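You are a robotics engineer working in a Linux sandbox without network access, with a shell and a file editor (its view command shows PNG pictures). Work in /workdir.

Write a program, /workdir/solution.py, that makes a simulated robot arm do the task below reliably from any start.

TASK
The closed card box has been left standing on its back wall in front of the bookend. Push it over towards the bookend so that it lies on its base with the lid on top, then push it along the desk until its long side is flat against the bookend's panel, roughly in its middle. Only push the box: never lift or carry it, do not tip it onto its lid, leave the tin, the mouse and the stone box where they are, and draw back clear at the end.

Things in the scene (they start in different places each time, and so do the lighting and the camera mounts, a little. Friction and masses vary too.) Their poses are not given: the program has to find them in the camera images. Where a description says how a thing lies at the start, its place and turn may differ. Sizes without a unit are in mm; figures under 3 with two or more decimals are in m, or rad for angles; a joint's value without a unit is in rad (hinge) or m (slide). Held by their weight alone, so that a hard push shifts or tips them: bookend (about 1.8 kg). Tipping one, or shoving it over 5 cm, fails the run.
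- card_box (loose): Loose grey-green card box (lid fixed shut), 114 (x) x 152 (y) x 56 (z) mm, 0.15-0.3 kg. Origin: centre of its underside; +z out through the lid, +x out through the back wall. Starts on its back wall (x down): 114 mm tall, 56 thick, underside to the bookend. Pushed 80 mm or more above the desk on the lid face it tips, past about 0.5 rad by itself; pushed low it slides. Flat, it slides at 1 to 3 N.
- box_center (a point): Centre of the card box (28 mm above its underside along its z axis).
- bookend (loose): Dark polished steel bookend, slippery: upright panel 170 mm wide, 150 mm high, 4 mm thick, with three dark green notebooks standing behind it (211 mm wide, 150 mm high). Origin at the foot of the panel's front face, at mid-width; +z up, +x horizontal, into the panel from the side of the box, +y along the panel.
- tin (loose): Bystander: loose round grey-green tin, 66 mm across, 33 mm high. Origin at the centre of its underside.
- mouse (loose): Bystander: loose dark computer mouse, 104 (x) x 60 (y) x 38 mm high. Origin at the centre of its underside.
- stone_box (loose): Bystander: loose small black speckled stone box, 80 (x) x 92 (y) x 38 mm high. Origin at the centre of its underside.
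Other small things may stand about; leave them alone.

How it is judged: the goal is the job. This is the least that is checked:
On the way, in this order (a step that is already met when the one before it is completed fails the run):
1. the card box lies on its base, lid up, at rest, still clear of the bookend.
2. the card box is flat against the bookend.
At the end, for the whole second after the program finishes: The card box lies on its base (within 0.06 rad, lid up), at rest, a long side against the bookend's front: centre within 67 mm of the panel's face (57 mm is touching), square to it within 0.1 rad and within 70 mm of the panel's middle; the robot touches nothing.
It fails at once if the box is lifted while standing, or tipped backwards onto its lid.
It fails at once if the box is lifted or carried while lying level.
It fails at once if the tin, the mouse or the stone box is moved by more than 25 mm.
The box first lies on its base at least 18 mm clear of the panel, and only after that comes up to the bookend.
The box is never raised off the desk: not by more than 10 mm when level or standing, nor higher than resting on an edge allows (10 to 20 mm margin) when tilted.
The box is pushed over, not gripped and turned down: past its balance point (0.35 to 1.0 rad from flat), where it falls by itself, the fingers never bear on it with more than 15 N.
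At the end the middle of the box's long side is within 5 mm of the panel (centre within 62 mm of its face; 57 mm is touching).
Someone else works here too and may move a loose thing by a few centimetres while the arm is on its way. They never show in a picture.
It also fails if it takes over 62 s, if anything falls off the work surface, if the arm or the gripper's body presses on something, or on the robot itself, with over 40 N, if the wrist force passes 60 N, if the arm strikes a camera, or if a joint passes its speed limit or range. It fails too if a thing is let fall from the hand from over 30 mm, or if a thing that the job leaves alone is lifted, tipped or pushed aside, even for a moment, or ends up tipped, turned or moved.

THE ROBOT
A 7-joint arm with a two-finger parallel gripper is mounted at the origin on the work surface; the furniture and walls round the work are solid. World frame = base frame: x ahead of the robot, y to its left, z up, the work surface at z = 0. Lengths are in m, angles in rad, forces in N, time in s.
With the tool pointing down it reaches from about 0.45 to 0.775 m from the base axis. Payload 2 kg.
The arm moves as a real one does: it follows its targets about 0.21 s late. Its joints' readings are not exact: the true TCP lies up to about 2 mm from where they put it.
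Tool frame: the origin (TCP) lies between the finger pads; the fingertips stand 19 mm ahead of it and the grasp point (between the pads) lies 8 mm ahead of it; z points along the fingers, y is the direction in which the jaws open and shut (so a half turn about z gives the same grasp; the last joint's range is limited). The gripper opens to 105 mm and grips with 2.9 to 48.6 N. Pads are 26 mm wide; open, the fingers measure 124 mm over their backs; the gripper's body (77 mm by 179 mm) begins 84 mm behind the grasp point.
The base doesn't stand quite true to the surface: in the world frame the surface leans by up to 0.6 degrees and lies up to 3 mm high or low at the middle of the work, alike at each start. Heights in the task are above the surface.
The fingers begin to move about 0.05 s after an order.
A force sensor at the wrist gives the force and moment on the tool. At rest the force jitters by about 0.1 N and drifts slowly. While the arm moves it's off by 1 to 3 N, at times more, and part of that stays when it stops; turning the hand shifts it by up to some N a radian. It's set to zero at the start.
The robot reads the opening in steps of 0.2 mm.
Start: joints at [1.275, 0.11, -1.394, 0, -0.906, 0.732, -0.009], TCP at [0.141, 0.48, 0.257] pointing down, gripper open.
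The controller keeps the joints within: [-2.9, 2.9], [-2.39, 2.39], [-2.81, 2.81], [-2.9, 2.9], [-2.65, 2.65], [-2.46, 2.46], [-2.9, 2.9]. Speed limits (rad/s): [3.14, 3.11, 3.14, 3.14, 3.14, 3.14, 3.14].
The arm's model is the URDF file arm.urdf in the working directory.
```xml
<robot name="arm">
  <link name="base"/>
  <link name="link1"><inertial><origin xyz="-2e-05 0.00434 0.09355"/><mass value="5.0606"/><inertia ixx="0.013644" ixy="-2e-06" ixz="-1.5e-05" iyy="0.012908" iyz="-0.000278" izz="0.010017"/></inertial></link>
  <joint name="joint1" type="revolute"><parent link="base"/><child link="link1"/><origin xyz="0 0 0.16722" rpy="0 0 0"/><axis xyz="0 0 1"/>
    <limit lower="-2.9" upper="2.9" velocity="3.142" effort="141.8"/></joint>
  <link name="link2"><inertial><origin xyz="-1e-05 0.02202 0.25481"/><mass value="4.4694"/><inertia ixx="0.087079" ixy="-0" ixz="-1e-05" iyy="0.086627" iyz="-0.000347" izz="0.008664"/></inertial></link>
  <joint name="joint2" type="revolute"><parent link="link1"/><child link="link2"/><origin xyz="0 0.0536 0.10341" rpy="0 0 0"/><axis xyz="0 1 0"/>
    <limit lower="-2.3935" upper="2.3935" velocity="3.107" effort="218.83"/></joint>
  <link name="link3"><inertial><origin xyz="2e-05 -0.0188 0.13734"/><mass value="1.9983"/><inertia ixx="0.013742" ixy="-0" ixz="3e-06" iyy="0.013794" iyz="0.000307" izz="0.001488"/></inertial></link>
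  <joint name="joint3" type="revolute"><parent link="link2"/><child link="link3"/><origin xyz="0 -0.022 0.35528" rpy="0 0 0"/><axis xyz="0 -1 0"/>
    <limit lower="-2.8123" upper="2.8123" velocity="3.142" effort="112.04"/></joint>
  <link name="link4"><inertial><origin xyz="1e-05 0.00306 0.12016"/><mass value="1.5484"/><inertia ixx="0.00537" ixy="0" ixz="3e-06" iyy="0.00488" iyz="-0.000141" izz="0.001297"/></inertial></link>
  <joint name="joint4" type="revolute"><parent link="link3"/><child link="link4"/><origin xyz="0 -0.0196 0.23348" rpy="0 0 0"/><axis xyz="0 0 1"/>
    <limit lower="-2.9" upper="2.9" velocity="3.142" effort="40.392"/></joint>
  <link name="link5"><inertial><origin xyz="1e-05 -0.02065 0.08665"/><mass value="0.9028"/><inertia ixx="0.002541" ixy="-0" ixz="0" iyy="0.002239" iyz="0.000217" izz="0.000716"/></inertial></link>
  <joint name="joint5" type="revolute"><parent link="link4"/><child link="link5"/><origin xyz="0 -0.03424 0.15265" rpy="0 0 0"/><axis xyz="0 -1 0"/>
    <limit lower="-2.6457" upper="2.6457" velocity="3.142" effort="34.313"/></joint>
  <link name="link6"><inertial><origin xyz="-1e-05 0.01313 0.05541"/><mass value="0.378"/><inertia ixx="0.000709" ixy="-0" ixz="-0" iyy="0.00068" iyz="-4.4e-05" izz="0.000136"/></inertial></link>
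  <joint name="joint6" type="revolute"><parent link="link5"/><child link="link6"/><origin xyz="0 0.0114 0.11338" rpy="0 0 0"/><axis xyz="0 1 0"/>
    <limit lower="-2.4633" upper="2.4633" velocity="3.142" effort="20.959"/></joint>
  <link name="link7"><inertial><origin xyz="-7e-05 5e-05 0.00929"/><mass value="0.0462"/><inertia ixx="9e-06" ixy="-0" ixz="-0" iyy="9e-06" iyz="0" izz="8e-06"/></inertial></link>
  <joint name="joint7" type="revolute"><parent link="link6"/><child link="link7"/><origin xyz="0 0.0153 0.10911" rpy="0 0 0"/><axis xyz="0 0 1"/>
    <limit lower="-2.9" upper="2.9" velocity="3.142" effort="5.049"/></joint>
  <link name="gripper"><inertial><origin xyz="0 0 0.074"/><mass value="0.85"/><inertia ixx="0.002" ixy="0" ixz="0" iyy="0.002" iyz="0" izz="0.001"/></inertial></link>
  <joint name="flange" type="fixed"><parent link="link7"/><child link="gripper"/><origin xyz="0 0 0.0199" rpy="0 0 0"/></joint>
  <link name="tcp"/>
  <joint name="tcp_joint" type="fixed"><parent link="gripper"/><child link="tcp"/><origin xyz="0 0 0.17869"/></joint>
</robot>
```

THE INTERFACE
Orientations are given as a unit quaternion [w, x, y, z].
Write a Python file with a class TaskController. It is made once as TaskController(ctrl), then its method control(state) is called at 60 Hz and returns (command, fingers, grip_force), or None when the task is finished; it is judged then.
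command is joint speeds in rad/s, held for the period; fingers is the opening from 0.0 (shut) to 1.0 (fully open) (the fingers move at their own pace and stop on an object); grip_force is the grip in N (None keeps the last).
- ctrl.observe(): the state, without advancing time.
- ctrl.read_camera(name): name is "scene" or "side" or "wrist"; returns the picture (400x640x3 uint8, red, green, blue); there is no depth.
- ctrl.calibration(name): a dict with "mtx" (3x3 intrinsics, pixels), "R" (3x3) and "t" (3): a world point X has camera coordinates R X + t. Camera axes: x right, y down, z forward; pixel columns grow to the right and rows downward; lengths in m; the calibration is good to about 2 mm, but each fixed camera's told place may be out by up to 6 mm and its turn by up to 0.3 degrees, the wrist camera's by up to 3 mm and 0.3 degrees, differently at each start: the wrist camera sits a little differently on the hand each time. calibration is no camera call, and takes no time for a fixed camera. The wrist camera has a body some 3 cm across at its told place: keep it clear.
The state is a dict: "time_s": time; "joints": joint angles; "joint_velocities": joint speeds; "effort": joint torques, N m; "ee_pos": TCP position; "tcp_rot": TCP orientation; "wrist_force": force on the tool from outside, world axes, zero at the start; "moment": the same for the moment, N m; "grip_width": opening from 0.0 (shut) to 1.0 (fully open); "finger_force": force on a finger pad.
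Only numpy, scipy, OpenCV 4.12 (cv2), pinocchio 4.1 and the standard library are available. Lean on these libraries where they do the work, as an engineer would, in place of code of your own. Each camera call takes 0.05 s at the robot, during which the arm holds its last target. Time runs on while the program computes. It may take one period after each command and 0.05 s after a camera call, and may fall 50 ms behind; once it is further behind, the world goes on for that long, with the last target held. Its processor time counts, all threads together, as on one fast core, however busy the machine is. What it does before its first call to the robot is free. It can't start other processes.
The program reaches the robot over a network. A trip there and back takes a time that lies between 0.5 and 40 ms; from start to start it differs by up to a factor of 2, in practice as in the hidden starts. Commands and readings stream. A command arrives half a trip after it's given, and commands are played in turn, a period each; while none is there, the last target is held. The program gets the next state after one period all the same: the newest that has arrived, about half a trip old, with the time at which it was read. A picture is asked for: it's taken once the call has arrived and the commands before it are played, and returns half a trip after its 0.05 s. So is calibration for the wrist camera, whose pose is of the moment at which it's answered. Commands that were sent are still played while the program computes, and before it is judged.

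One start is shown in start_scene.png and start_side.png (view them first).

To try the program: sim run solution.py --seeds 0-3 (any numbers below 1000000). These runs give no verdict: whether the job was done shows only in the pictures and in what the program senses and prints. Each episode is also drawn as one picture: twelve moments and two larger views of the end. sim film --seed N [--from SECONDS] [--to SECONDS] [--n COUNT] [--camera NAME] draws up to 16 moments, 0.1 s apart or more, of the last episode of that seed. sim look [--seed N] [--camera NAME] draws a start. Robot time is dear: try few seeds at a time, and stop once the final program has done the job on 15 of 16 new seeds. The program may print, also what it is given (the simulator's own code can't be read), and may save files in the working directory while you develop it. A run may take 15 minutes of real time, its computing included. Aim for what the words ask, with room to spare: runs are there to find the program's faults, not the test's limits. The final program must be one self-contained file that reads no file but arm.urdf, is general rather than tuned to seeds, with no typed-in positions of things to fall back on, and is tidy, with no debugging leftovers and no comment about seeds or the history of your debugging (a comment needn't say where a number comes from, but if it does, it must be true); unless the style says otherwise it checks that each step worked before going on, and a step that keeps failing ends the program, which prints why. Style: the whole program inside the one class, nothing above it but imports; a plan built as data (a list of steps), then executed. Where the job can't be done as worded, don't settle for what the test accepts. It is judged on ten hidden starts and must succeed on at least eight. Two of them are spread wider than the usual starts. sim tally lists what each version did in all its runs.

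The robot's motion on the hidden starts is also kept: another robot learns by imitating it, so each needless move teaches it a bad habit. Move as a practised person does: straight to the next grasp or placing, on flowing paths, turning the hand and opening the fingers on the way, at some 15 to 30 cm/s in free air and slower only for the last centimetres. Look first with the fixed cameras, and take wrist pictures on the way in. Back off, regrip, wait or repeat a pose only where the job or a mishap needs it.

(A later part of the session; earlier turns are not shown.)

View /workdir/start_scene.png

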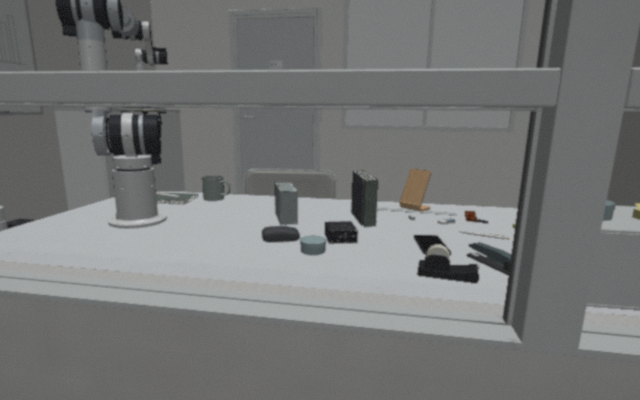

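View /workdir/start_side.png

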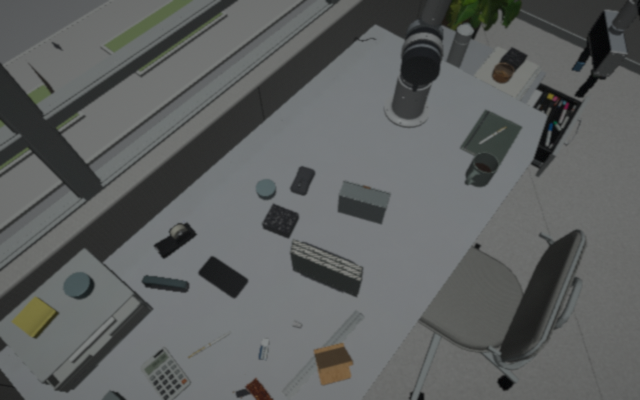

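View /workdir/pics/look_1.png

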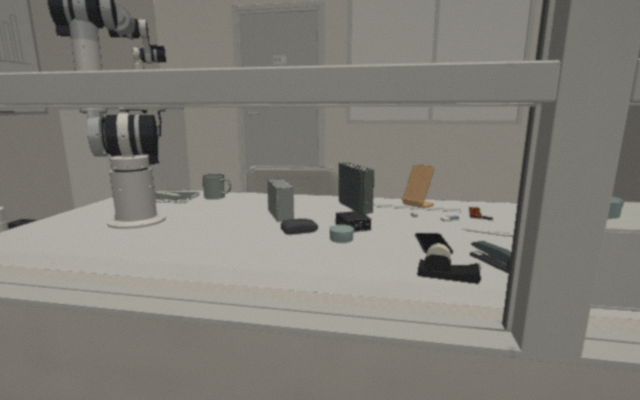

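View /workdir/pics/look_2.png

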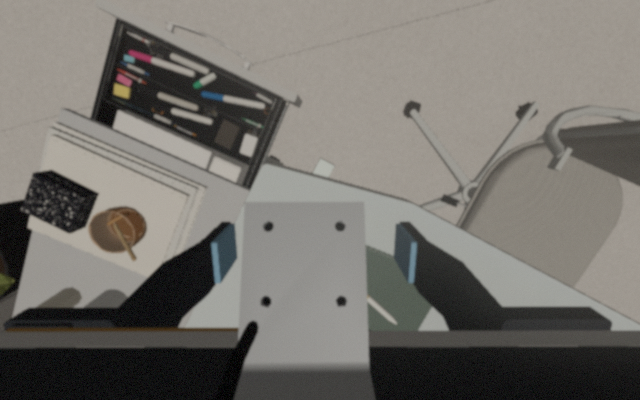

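```bash
cd /workdir; mkdir -p dev data; cat > dev/cap.py <<'E'
import numpy as np, pickle, os, glob
class TaskController:
    def __init__(s, ctrl): s.c=ctrl
    def control(s, st):
        d={'state':st}
        for n in ('scene','side','wrist'):
            d[n]=s.c.read_camera(n); d[n+'_cal']=s.c.calibration(n)
        k=len(glob.glob('/workdir/data/cap_*.pkl'))
        import time
        fn='/workdir/data/cap_%d.pkl'%(int(d['side'].sum())%100000)
        pickle.dump(d,open(fn,'wb')); print(fn, s.c.observe()['time_s'])
        if k==0:
            np.set_printoptions(precision=4,suppress=True)
            print({a:b for a,b in d.items() if a not in('scene','side','wrist')})
        return None
E
time sim run dev/cap.py --seeds 0-15; ls data pics
```

```text
seed 0: ran (1.52 s)
  peaks (forces smoothed over 0.04 s; joint_speed as a share of its limit): {'wrist_N': 0.02, 'joint_speed': 0.0}
  printed:
    /workdir/data/cap_49085.pkl 0.2083
seed 1: ran (1.52 s)
  peaks (forces smoothed over 0.04 s; joint_speed as a share of its limit): {'wrist_N': 0.02, 'joint_speed': 0.0}
  printed:
    /workdir/data/cap_73178.pkl 0.2083
    {'state': {'time_s': 0.0, 'joints': array([ 1.2751,  0.1107, -1.3946,  0.0001, -0.9061,  0.7317, -0.0089]), 'joint_velocities': array([-0.001 , -0.0001,  0.0012,  0.0008,  0.0007,  0.0013,  0.0005]), 'effort': array([ -0.0721, -30.7638,  17.6028,  -0.5385,   1.4531,   0.0136,
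             0.0134]), 'ee_pos': array([0.1413, 0.4793, 0.2569]), 'tcp_rot': array([-0.0006, -0.5988,  0.8009, -0.0004]), 'wrist_force': array([0., 0., 0.]), 'moment': array([ 0.002 , -0.0046,  0.0014]), 'finger_force': 0.0, 'grip_width': 0.9991443240159726}, 'scene_cal': {'mtx': array([[383.8235,   0.    , 317.9486],
           [  0.    , 383.8235, 204.1803],
           [  0.    ,   0.    ,   1.    ]]), 'R': array([[ 0.8264, -0.563 , -0.0078],
           [-0.1387, -0.1902, -0.9719],
           [ 0.5457,  0.8043, -0.2353]]), 't': array([-0.5799,  0.0547,  1.2269])}, 'side_cal': {'mtx': array([[423.1123,   0.    , 320.0131],
           [  0.    , 423.1123, 207.3571],
           [  0.    ,   0.    ,   1.    ]]), 'R': array([[ 0.0706,  0.9975, -0.0005],
           [ 0.877 , -0.0623, -0.4765],
           [-0.4753,  0.0332, -0.8792]]), 't': array([ 0.3494, -0.379 ,  1.6137])}, 'wrist_cal': {'mtx': array([[284.1681,   0.    , 320.7993],
           [  0.    , 284.1681, 198.9641],
           [  0.    ,   0.    ,   1.    ]]), 'R': array([[ 0.9594, -0.282 ,  0.0006],
           [-0.2739, -0.9313,  0.24  ],
           [-0.0671, -0.2305, -0.9708]]), 't': array([-0.0016,  0.4527,  0.5399])}}
seed 2: ran (1.49 s)
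  peaks (forces smoothed over 0.04 s; joint_speed as a share of its limit): {'wrist_N': 0.02, 'joint_speed': 0.0}
  printed:
    /workdir/data/cap_78301.pkl 0.1917
seed 3: ran (1.49 s)
  peaks (forces smoothed over 0.04 s; joint_speed as a share of its limit): {'wrist_N': 0.02, 'joint_speed': 0.0}
  printed:
    /workdir/data/cap_11213.pkl 0.1917
seed 4: ran (1.52 s)
  peaks (forces smoothed over 0.04 s; joint_speed as a share of its limit): {'wrist_N': 0.02, 'joint_speed': 0.0}
  printed:
    /workdir/data/cap_94285.pkl 0.2167
seed 5: ran (1.51 s)
  peaks (forces smoothed over 0.04 s; joint_speed as a share of its limit): {'wrist_N': 0.02, 'joint_speed': 0.0}
  printed:
    /workdir/data/cap_15395.pkl 0.2
seed 6: ran (1.52 s)
  peaks (forces smoothed over 0.04 s; joint_speed as a share of its limit): {'wrist_N': 0.02, 'joint_speed': 0.0}
  printed:
    /workdir/data/cap_51959.pkl 0.2083
seed 7: ran (1.5 s)
  peaks (forces smoothed over 0.04 s; joint_speed as a share of its limit): {'wrist_N': 0.02, 'joint_speed': 0.0}
  printed:
    /workdir/data/cap_39142.pkl 0.1917
seed 8: ran (1.51 s)
  peaks (forces smoothed over 0.04 s; joint_speed as a share of its limit): {'wrist_N': 0.02, 'joint_speed': 0.0}
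  printed:
    /workdir/data/cap_37363.pkl 0.2
seed 9: ran (1.49 s)
  peaks (forces smoothed over 0.04 s; joint_speed as a share of its limit): {'wrist_N': 0.02, 'joint_speed': 0.0}
  printed:
    /workdir/data/cap_71954.pkl 0.1917
seed 10: ran (1.5 s)
  peaks (forces smoothed over 0.04 s; joint_speed as a share of its limit): {'wrist_N': 0.02, 'joint_speed': 0.0}
  printed:
    /workdir/data/cap_64579.pkl 0.1917
seed 11: ran (1.52 s)
  peaks (forces smoothed over 0.04 s; joint_speed as a share of its limit): {'wrist_N': 0.02, 'joint_speed': 0.0}
  printed:
    /workdir/data/cap_14102.pkl 0.2083
seed 12: ran (1.5 s)
  peaks (forces smoothed over 0.04 s; joint_speed as a share of its limit): {'wrist_N': 0.02, 'joint_speed': 0.0}
  printed:
    /workdir/data/cap_8284.pkl 0.1917
seed 13: ran (1.52 s)
  peaks (forces smoothed over 0.04 s; joint_speed as a share of its limit): {'wrist_N': 0.02, 'joint_speed': 0.0}
  printed:
    /workdir/data/cap_21661.pkl 0.2083
seed 14: ran (1.49 s)
  peaks (forces smoothed over 0.04 s; joint_speed as a share of its limit): {'wrist_N': 0.02, 'joint_speed': 0.0}
  printed:
    /workdir/data/cap_82335.pkl 0.1917
seed 15: ran (1.49 s)
  peaks (forces smoothed over 0.04 s; joint_speed as a share of its limit): {'wrist_N': 0.02, 'joint_speed': 0.0}
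  printed:
    /workdir/data/cap_31463.pkl 0.1917
16 run
data:
cap_11213.pkl
cap_14102.pkl
cap_15395.pkl
cap_21661.pkl
cap_31463.pkl
cap_37363.pkl
cap_39142.pkl
cap_49085.pkl
cap_51959.pkl
cap_64579.pkl
cap_71954.pkl
cap_73178.pkl
cap_78301.pkl
cap_82335.pkl
cap_8284.pkl
cap_94285.pkl

pics:
look_1.png
look_2.png

real	0m11.895s
user	0m0.029s
sys	0m0.000s
```

```bash
cd /workdir/data; i=0; for n in 49085 73178 78301 11213 94285 15395 51959 39142 37363 71954 64579 14102 8284 21661 82335 31463; do mv cap_$n.pkl s$i.pkl; i=$((i+1)); done; cd ..
cat > dev/m.py <<'E'
import pickle,cv2,numpy as np
D=[pickle.load(open(f'data/s{i}.pkl','rb')) for i in range(16)]
for n,(x0,x1,y0,y1) in (('side',(230,450,130,330)),('scene',(220,440,140,280))):
    T=[cv2.resize(d[n][y0:y1,x0:x1,::-1],None,fx=2,fy=2,interpolation=cv2.INTER_CUBIC) for d in D]
    cv2.imwrite(f'pics/m_{n}.png',np.vstack([np.hstack(T[i*4:i*4+4]) for i in range(4)]))
for d in D[:4]:
    for n in('scene','side','wrist'):
        c=d[n+'_cal'];print(n,(-c['R'].T@c['t']).round(4),c['mtx'][0,0],c['mtx'][:2,2])
E
python3 dev/m.py
```

View /workdir/pics/m_side.png

View /workdir/pics/m_scene.png

```text
scene [-0.1988 -1.3212  0.3346] 383.8234768831984 [317.94857021 204.18031083]
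side [ 1.0571 -0.4306  1.2152] 423.1122917351988 [320.01308259 207.35706329]
wrist [0.1618 0.5456 0.4154] 284.1680630261171 [320.79927641 198.96411464]
scene [-0.1826 -1.3029  0.3374] 383.8234768831984 [317.94857021 204.18031083]
side [ 1.0747 -0.4257  1.2384] 423.1122917351988 [320.01308259 207.35706329]
wrist [0.1618 0.5456 0.4154] 284.1680630261171 [320.79927641 198.96411464]
scene [-0.2035 -1.3216  0.3432] 383.8234768831984 [317.94857021 204.18031083]
side [ 1.0798 -0.4308  1.2334] 423.1122917351988 [320.01308259 207.35706329]
wrist [0.1618 0.5456 0.4154] 284.1680630261171 [320.79927641 198.96411464]
scene [-0.1939 -1.3099  0.3475] 383.8234768831984 [317.94857021 204.18031083]
side [ 1.0567 -0.4332  1.2301] 423.1122917351988 [320.01308259 207.35706329]
wrist [0.1618 0.5456 0.4154] 284.1680630261171 [320.79927641 198.96411464]
```

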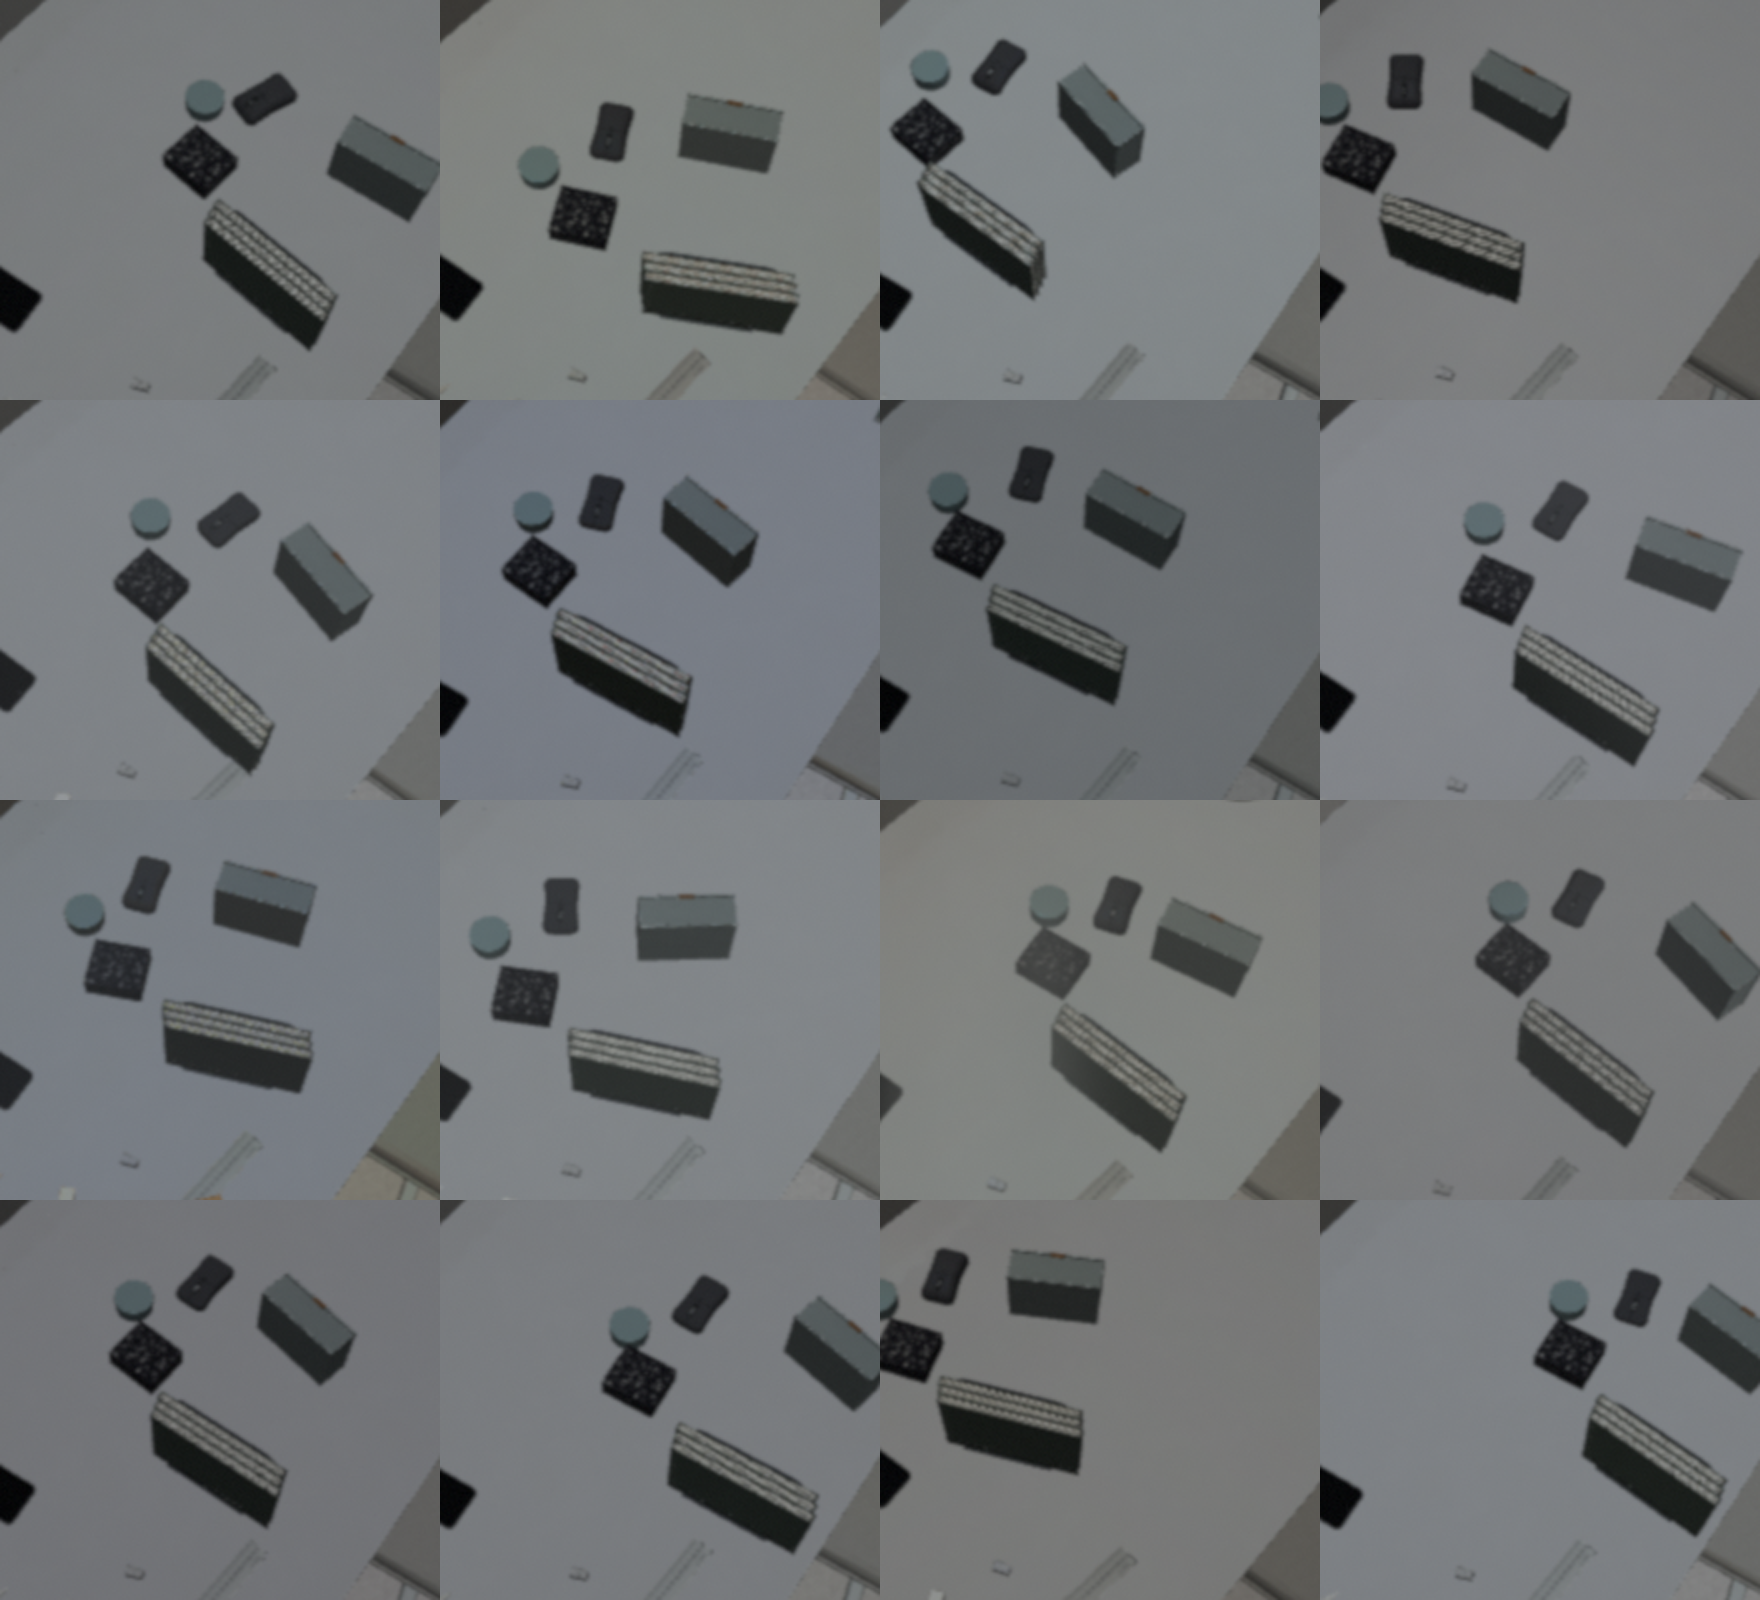

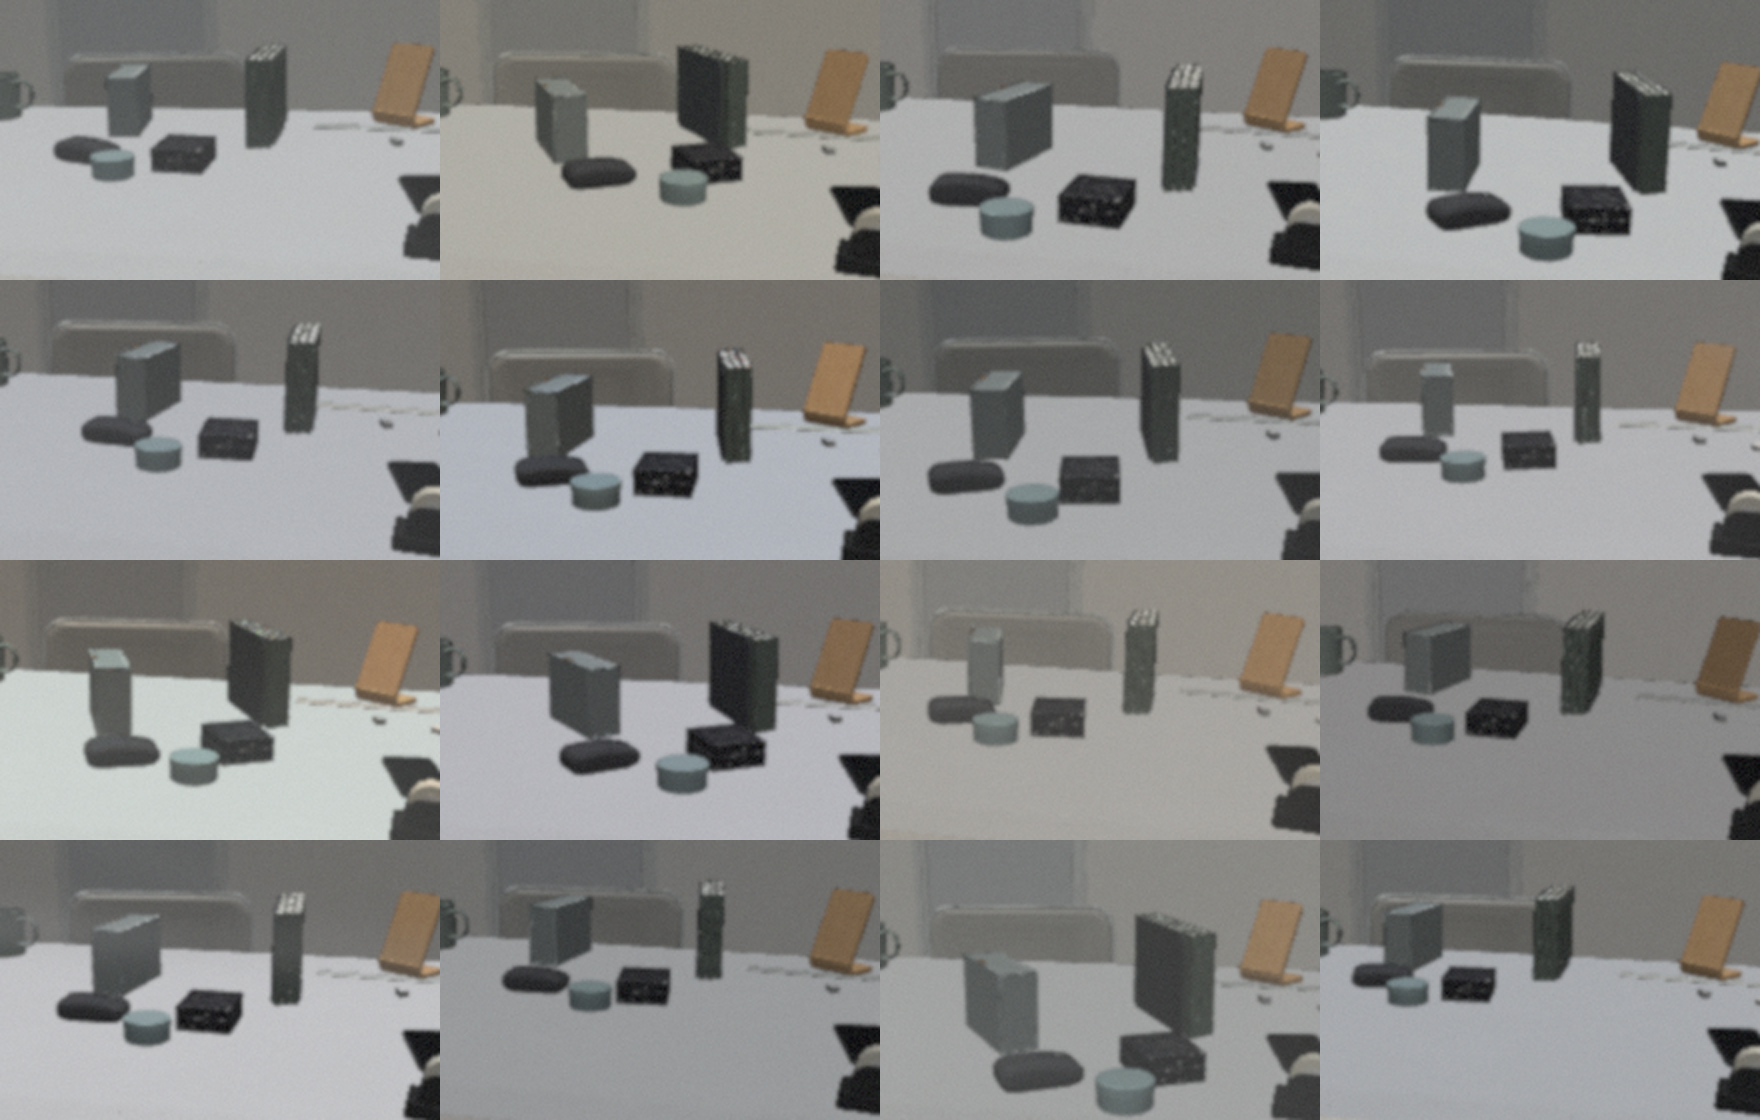

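```bash
cd /workdir; cat > dev/m2.py <<'E'
import pickle,cv2,numpy as np
D=[pickle.load(open(f'data/s{i}.pkl','rb')) for i in range(16)]
def top(d,z,n='side'):
    c=d[n+'_cal'];xs=np.arange(-0.1,1.1,0.0015);ys=np.arange(0.55,-0.65,-0.0015)
    X,Y=np.meshgrid(xs,ys);P=np.stack([X,Y,0*X+z],-1)@c['R'].T+c['t'];u=P@c['mtx'].T;u=(u[...,:2]/u[...,2:]).astype('f4')
    im=cv2.remap(d[n][...,::-1].copy(),u[...,0],u[...,1],cv2.INTER_CUBIC)
    im=cv2.convertScaleAbs(im,alpha=1.5)
    for x in np.arange(0,1.1,.1):
        for y in np.arange(-.6,.55,.1): cv2.circle(im,(int((x+.1)/.0015),int((.55-y)/.0015)),2,(0,0,255) if abs(y)<.01 or abs(x-.5)<.01 else (255,0,0),-1)
    return im
cv2.imwrite('pics/t.png',np.hstack([top(D[1],0),top(D[0],0)]))
cv2.imwrite('pics/z.png',np.hstack([cv2.convertScaleAbs(cv2.resize(D[i]['side'][y:y+150,x:x+110,::-1],None,fx=7,fy=7,interpolation=cv2.INTER_CUBIC),alpha=1.6) for i,x,y in ((1,315,160),(2,245,145))]))
E
python3 dev/m2.py
```

View /workdir/pics/t.png

View /workdir/pics/z.png

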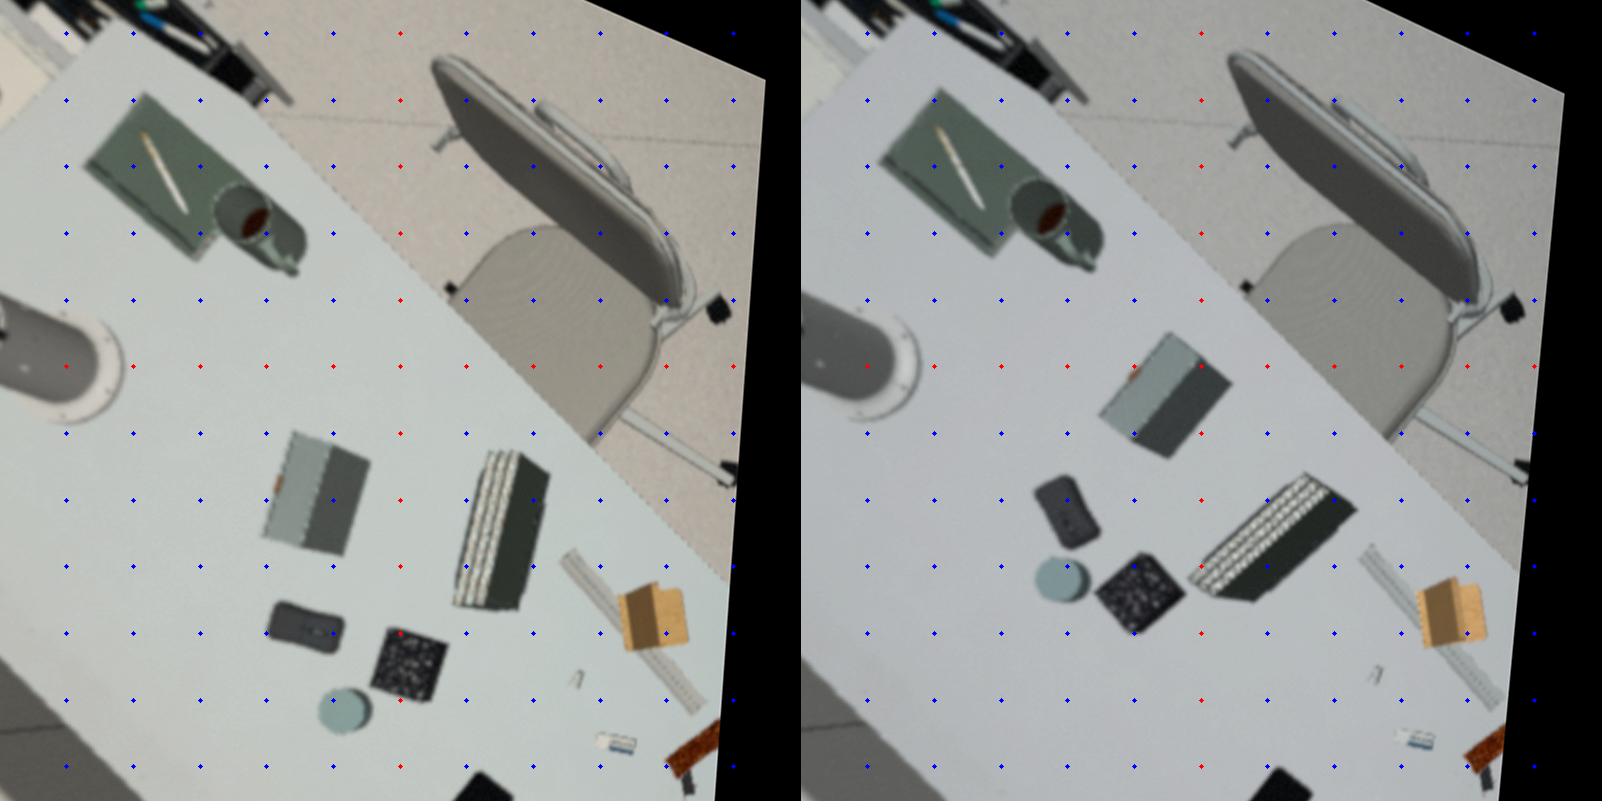

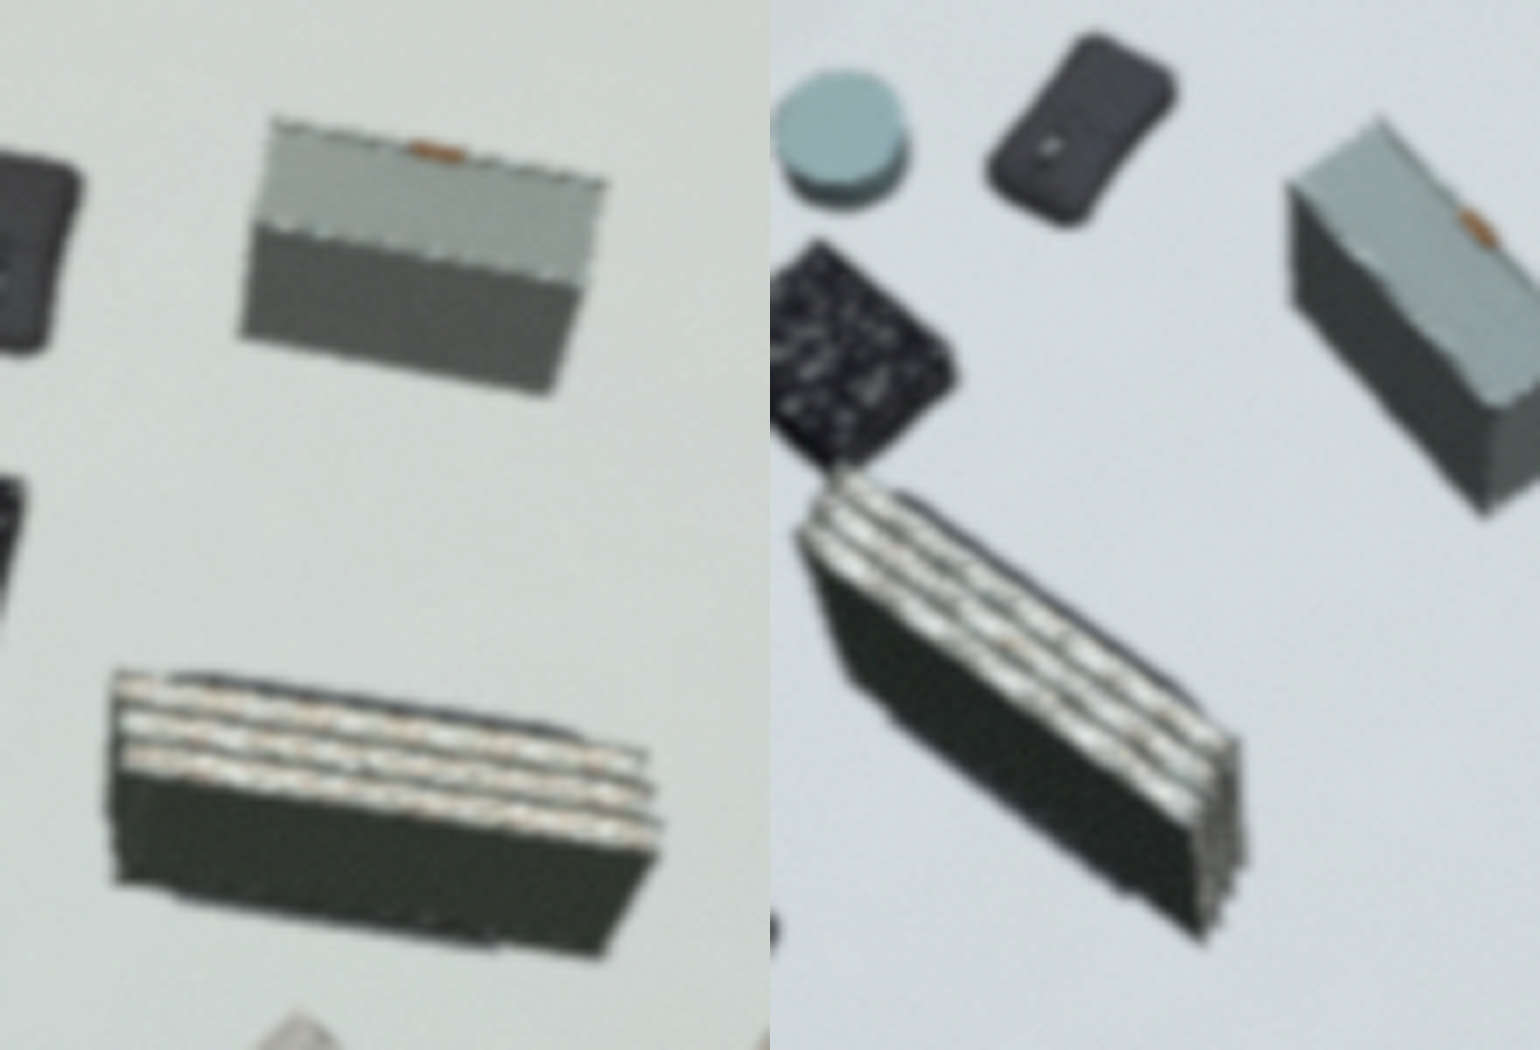

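```bash
cd /workdir; cat > dev/per.py <<'E'
import pickle,cv2,numpy as np,time,itertools
cv2.setNumThreads(1)
def cuboid(x0,x1,hw,h,step=0.016):
    lo,hi=np.array([x0,-hw,0]),np.array([x1,hw,h]);E=np.eye(3)
    P,T,N1,N2=[],[],[],[]
    for a in range(3):
        b,c=(a+1)%3,(a+2)%3
        n=max(3,round((hi[a]-lo[a])/step*(0.5 if a==2 else 1)))
        for sb,sc in itertools.product((-1,1),repeat=2):
            for f in (np.arange(n)+1)/(n+1):
                p=lo+f*(hi-lo);p[b]=hi[b] if sb>0 else lo[b];p[c]=hi[c] if sc>0 else lo[c]
                P.append(p);T.append(E[a]);N1.append(sb*E[b]);N2.append(sc*E[c])
    return dict(P=np.array(P),T=np.array(T),N=np.stack([N1,N2],1),lo=lo,hi=hi)
def place(poses,P):
    c,s=np.cos(poses[:,2:3]),np.sin(poses[:,2:3])
    return np.stack([poses[:,:1]+c*P[:,0]-s*P[:,1],poses[:,1:2]+s*P[:,0]+c*P[:,1],np.broadcast_to(P[:,2],(len(poses),len(P)))],-1)
def proj(v,X):
    u=X@v['M'][:,:3].T+v['M'][:,3];return u[...,:2]/u[...,2:]
def view(img,cal):
    f=cv2.GaussianBlur(img.astype('f4'),(0,0),0.7)
    gx,gy=cv2.Sobel(f,-1,1,0,scale=1/8),cv2.Sobel(f,-1,0,1,scale=1/8)
    one=np.ones((1,3),'f4')
    xx,yy,xy=[cv2.transform(a*b,one) for a,b in((gx,gx),(gy,gy),(gx,gy))]
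    den=xx+yy+9
    F=cv2.merge([(xx-yy)/den,2*xy/den,(xx+yy)/den])
    return dict(img=f,F=F,Fc=cv2.GaussianBlur(F,(0,0),1.2),M=cal['mtx']@np.c_[cal['R'],cal['t']],C=-cal['R'].T@cal['t'])
def look(im,u):
    u=u.astype('f4');return cv2.remap(im,u[...,0],u[...,1],cv2.INTER_LINEAR)
def edges(v,m,poses):
    X=place(poses,m['P']);u=proj(v,X);t=proj(v,place(poses,m['P']+0.002*m['T']))-u
    t/=np.linalg.norm(t,axis=-1,keepdims=True)+1e-9
    d=v['C'][:2]-poses[:,:2];c,s=np.cos(poses[:,2]),np.sin(poses[:,2])
    eye=np.c_[c*d[:,0]+s*d[:,1],-s*d[:,0]+c*d[:,1],np.full(len(c),v['C'][2])]
    vis=np.zeros(u.shape[:2],bool)
    for k in(0,1): vis|=eye@m['N'][:,k].T-(m['P']*m['N'][:,k]).sum(1)>0.03
    return u,np.stack([-t[...,1],t[...,0]],-1),vis
def score(v,m,poses,key='F'):
    u,n,vis=edges(v,m,poses);f=look(v[key],u)
    r=f[...,0]*(n[...,0]**2-n[...,1]**2)+f[...,1]*2*n[...,0]*n[...,1]
    return (r*vis).sum(1)/vis.sum(1)
def refine(v,m,pose,reach=(4,3,2,2)):
    pose=np.array(pose,float)
    for R in reach:
        u,n,vis=edges(v,m,pose+np.r_[np.zeros((1,3)),1e-4*np.eye(3)])
        k=vis[0];J=((u[1:]-u[0])*n[0]).sum(-1).T[k]/1e-4;u,n=u[0,k],n[0,k]
        o=np.arange(-R-.5,R+.6,.5);p=look(v['img'],u[:,None]+o[:,None]*n[:,None])
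        g=np.linalg.norm(p[:,2:]-p[:,:-2],axis=-1);o=o[1:-1]
        i=np.argmax(g[:,1:-1]*np.exp(-.5*(o[1:-1]/R)**2),1)+1;a,b,c=[g[np.arange(len(i)),i+j] for j in(-1,0,1)]
        e=o[i]+.5*np.clip(.5*(a-c)/np.minimum(a-2*b+c,-1e-6),-1,1);w0=b*b/(b*b+25)
        d=np.zeros(3)
        for _ in range(4):
            w=w0/(1+((e-J@d)/(0.3*R))**2);d=np.linalg.solve(J.T@(w[:,None]*J)+np.diag([1e3,1e3,1]),J.T@(w*e))
        pose+=d
    return pose,np.mean((np.abs(e-J@d)<1)&(b>3))
def draw(im,v,m,pose,col,k=1,off=(0,0)):
    u,n,vis=edges(v,m,np.array([pose]))
    for p in u[0][vis[0]]: cv2.circle(im,tuple(((p-off+.5)*k-.5).round().astype(int).tolist()),1,col,-1)
if __name__=='__main__':
    BOX=cuboid(-.028,.028,.076,.114);BK=cuboid(0,.048,.1055,.15)
    r,a,y=np.meshgrid(np.arange(.3,.9,.008),np.arange(-1.1,.7,.016),np.arange(-.8,.81,.1),indexing='ij')
    G=np.stack([r*np.cos(a),r*np.sin(a),a+y],-1).reshape(-1,3);T=[]
    for i in range(16):
        d=pickle.load(open(f'data/s{i}.pkl','rb'));v=view(d['side'],d['side_cal']);v2=view(d['scene'],d['scene_cal'])
        im=cv2.resize(cv2.convertScaleAbs(d['side'][130:330,230:470,::-1],alpha=1.5),None,fx=2,fy=2,interpolation=cv2.INTER_CUBIC);out=[]
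        for m in(BOX,BK):
            t=time.time();s=np.concatenate([score(v,m,G[j:j+4000],'Fc') for j in range(0,len(G),4000)]);res=[]
            for _ in range(4):
                j=s.argmax();p,q=refine(v,m,G[j]);res.append((round(float(s[j]),2),round(float(score(v,m,p[None])[0]),2),round(float(q),2),p.round(3).tolist()));s[np.linalg.norm(G[:,:2]-G[j,:2],axis=1)<.04]=-1
            res.sort(key=lambda r:-r[1]);print(i,res[:2]);draw(im,v,m,res[0][3],(0,0,255),2,(230,130));out.append(np.array(res[0][3]))
        b,k=out;c,s=np.cos(k[2]),np.sin(k[2]);dd=b-k;print('   rel',round(c*dd[0]+s*dd[1],3),round(-s*dd[0]+c*dd[1],3),round(dd[2],3),'r',np.hypot(*b[:2]).round(3),'yaw-az',round(b[2]-np.arctan2(b[1],b[0]),2))
        T.append(im)
    cv2.imwrite('pics/fit.png',np.vstack([np.hstack(T[i*4:i*4+4]) for i in range(4)]))
E
time python3 dev/per.py
```

View /workdir/pics/fit.png

```text
0 [(0.81, 0.97, 0.93, [0.481, -0.065, -0.704]), (0.5, 0.56, 0.54, [0.655, -0.249, -0.818])]
0 [(0.71, 0.87, 0.63, [0.627, -0.252, -0.838]), (0.42, 0.41, 0.56, [0.276, 0.209, 0.868])]
   rel -0.237 0.017 0.134 r 0.485 yaw-az -0.57
1 [(0.83, 0.97, 0.96, [0.411, -0.206, -0.292]), (0.51, 0.55, 0.35, [0.664, -0.291, -0.224])]
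1 [(0.73, 0.91, 0.84, [0.656, -0.256, -0.236]), (0.45, 0.5, 0.58, [0.664, -0.224, -0.225])]
   rel -0.25 -0.009 -0.056 r 0.46 yaw-az 0.17
2 [(0.78, 0.91, 0.83, [0.397, -0.276, -1.068]), (0.48, 0.52, 0.52, [0.24, 0.175, 0.849])]
2 [(0.66, 0.77, 0.67, [0.556, -0.458, -0.788]), (0.43, 0.44, 0.58, [0.388, 0.284, 0.79])]
   rel -0.241 0.016 -0.28 r 0.484 yaw-az -0.46
3 [(0.74, 0.89, 0.85, [0.356, -0.31, -0.675]), (0.54, 0.56, 0.39, [0.611, -0.411, -0.374])]
3 [(0.71, 0.88, 0.67, [0.585, -0.424, -0.474]), (0.46, 0.5, 0.38, [0.312, 0.244, 0.866])]
   rel -0.256 -0.003 -0.201 r 0.472 yaw-az 0.04
4 [(0.78, 0.9, 0.93, [0.495, -0.165, -0.994]), (0.49, 0.57, 0.48, [0.7, -0.328, -0.76])]
4 [(0.73, 0.82, 0.67, [0.67, -0.331, -0.797]), (0.42, 0.51, 0.57, [0.633, -0.307, -0.793])]
   rel -0.241 -0.009 -0.197 r 0.522 yaw-az -0.67
5 [(0.77, 0.87, 0.83, [0.413, -0.2, -0.945]), (0.54, 0.55, 0.39, [0.646, -0.347, -0.519])]
5 [(0.75, 0.85, 0.62, [0.619, -0.356, -0.662]), (0.42, 0.52, 0.43, [0.663, -0.375, -0.655])]
   rel -0.258 -0.004 -0.283 r 0.459 yaw-az -0.49
6 [(0.78, 0.89, 0.91, [0.396, -0.217, -0.698]), (0.5, 0.53, 0.48, [0.609, -0.343, -0.47])]
6 [(0.7, 0.85, 0.68, [0.581, -0.353, -0.602]), (0.41, 0.48, 0.46, [0.622, -0.378, -0.608])]
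   rel -0.229 0.007 -0.096 r 0.452 yaw-az -0.2
7 [(0.83, 0.96, 0.87, [0.473, -0.09, -0.506]), (0.5, 0.57, 0.46, [0.689, -0.247, -0.704])]
7 [(0.79, 0.89, 0.78, [0.659, -0.259, -0.702]), (0.43, 0.49, 0.58, [0.685, -0.227, -0.691])]
   rel -0.251 0.009 0.196 r 0.481 yaw-az -0.32
8 [(0.86, 0.96, 0.93, [0.386, -0.223, -0.417]), (0.48, 0.55, 0.5, [0.633, -0.267, -0.374])]
8 [(0.81, 0.88, 0.85, [0.609, -0.291, -0.333]), (0.42, 0.46, 0.27, [0.657, -0.3, -0.334])]
   rel -0.233 -0.009 -0.084 r 0.446 yaw-az 0.11
9 [(0.81, 0.94, 0.87, [0.415, -0.249, -0.076]), (0.47, 0.53, 0.43, [0.659, -0.315, -0.35])]
9 [(0.73, 0.9, 0.73, [0.635, -0.338, -0.341]), (0.44, 0.47, 0.36, [0.312, 0.238, 0.871])]
   rel -0.237 0.01 0.265 r 0.484 yaw-az 0.46
10 [(0.82, 0.97, 0.98, [0.421, -0.121, -0.545]), (0.51, 0.54, 0.43, [0.652, -0.26, -0.706])]
10 [(0.68, 0.85, 0.75, [0.623, -0.265, -0.75]), (0.43, 0.51, 0.49, [0.66, -0.294, -0.75])]
   rel -0.246 -0.032 0.205 r 0.438 yaw-az -0.27
11 [(0.55, 0.94, 0.89, [0.477, -0.028, -1.053]), (0.52, 0.5, 0.53, [0.308, 0.207, 0.835])]
11 [(0.7, 0.85, 0.75, [0.632, -0.233, -0.822]), (0.46, 0.49, 0.36, [0.31, 0.242, 0.876])]
   rel -0.256 0.026 -0.231 r 0.478 yaw-az -0.99
12 [(0.75, 0.88, 0.83, [0.421, -0.158, -0.969]), (0.51, 0.54, 0.52, [0.644, -0.305, -0.572])]
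12 [(0.73, 0.83, 0.75, [0.618, -0.312, -0.727]), (0.43, 0.45, 0.46, [0.654, -0.342, -0.726])]
   rel -0.25 -0.016 -0.242 r 0.45 yaw-az -0.61
13 [(0.69, 0.9, 0.85, [0.491, -0.023, -0.972]), (0.49, 0.58, 0.48, [0.704, -0.195, -0.696])]
13 [(0.78, 0.9, 0.85, [0.674, -0.209, -0.683]), (0.44, 0.53, 0.49, [0.724, -0.224, -0.678])]
   rel -0.259 0.029 -0.289 r 0.492 yaw-az -0.93
14 [(0.82, 0.96, 0.96, [0.323, -0.379, -0.158]), (0.45, 0.5, 0.48, [0.621, -0.43, -0.265])]
14 [(0.76, 0.91, 0.73, [0.554, -0.443, -0.281]), (0.42, 0.45, 0.55, [0.567, -0.397, -0.276])]
   rel -0.24 -0.003 0.123 r 0.498 yaw-az 0.71
15 [(0.69, 0.92, 0.76, [0.471, 0.007, -0.909]), (0.51, 0.57, 0.48, [0.684, -0.144, -0.848])]
15 [(0.78, 0.9, 0.75, [0.653, -0.155, -0.823]), (0.45, 0.49, 0.4, [0.698, -0.179, -0.827])]
   rel -0.243 -0.023 -0.086 r 0.471 yaw-az -0.92

real	0m32.435s
user	1m33.496s
sys	0m3.558s
```

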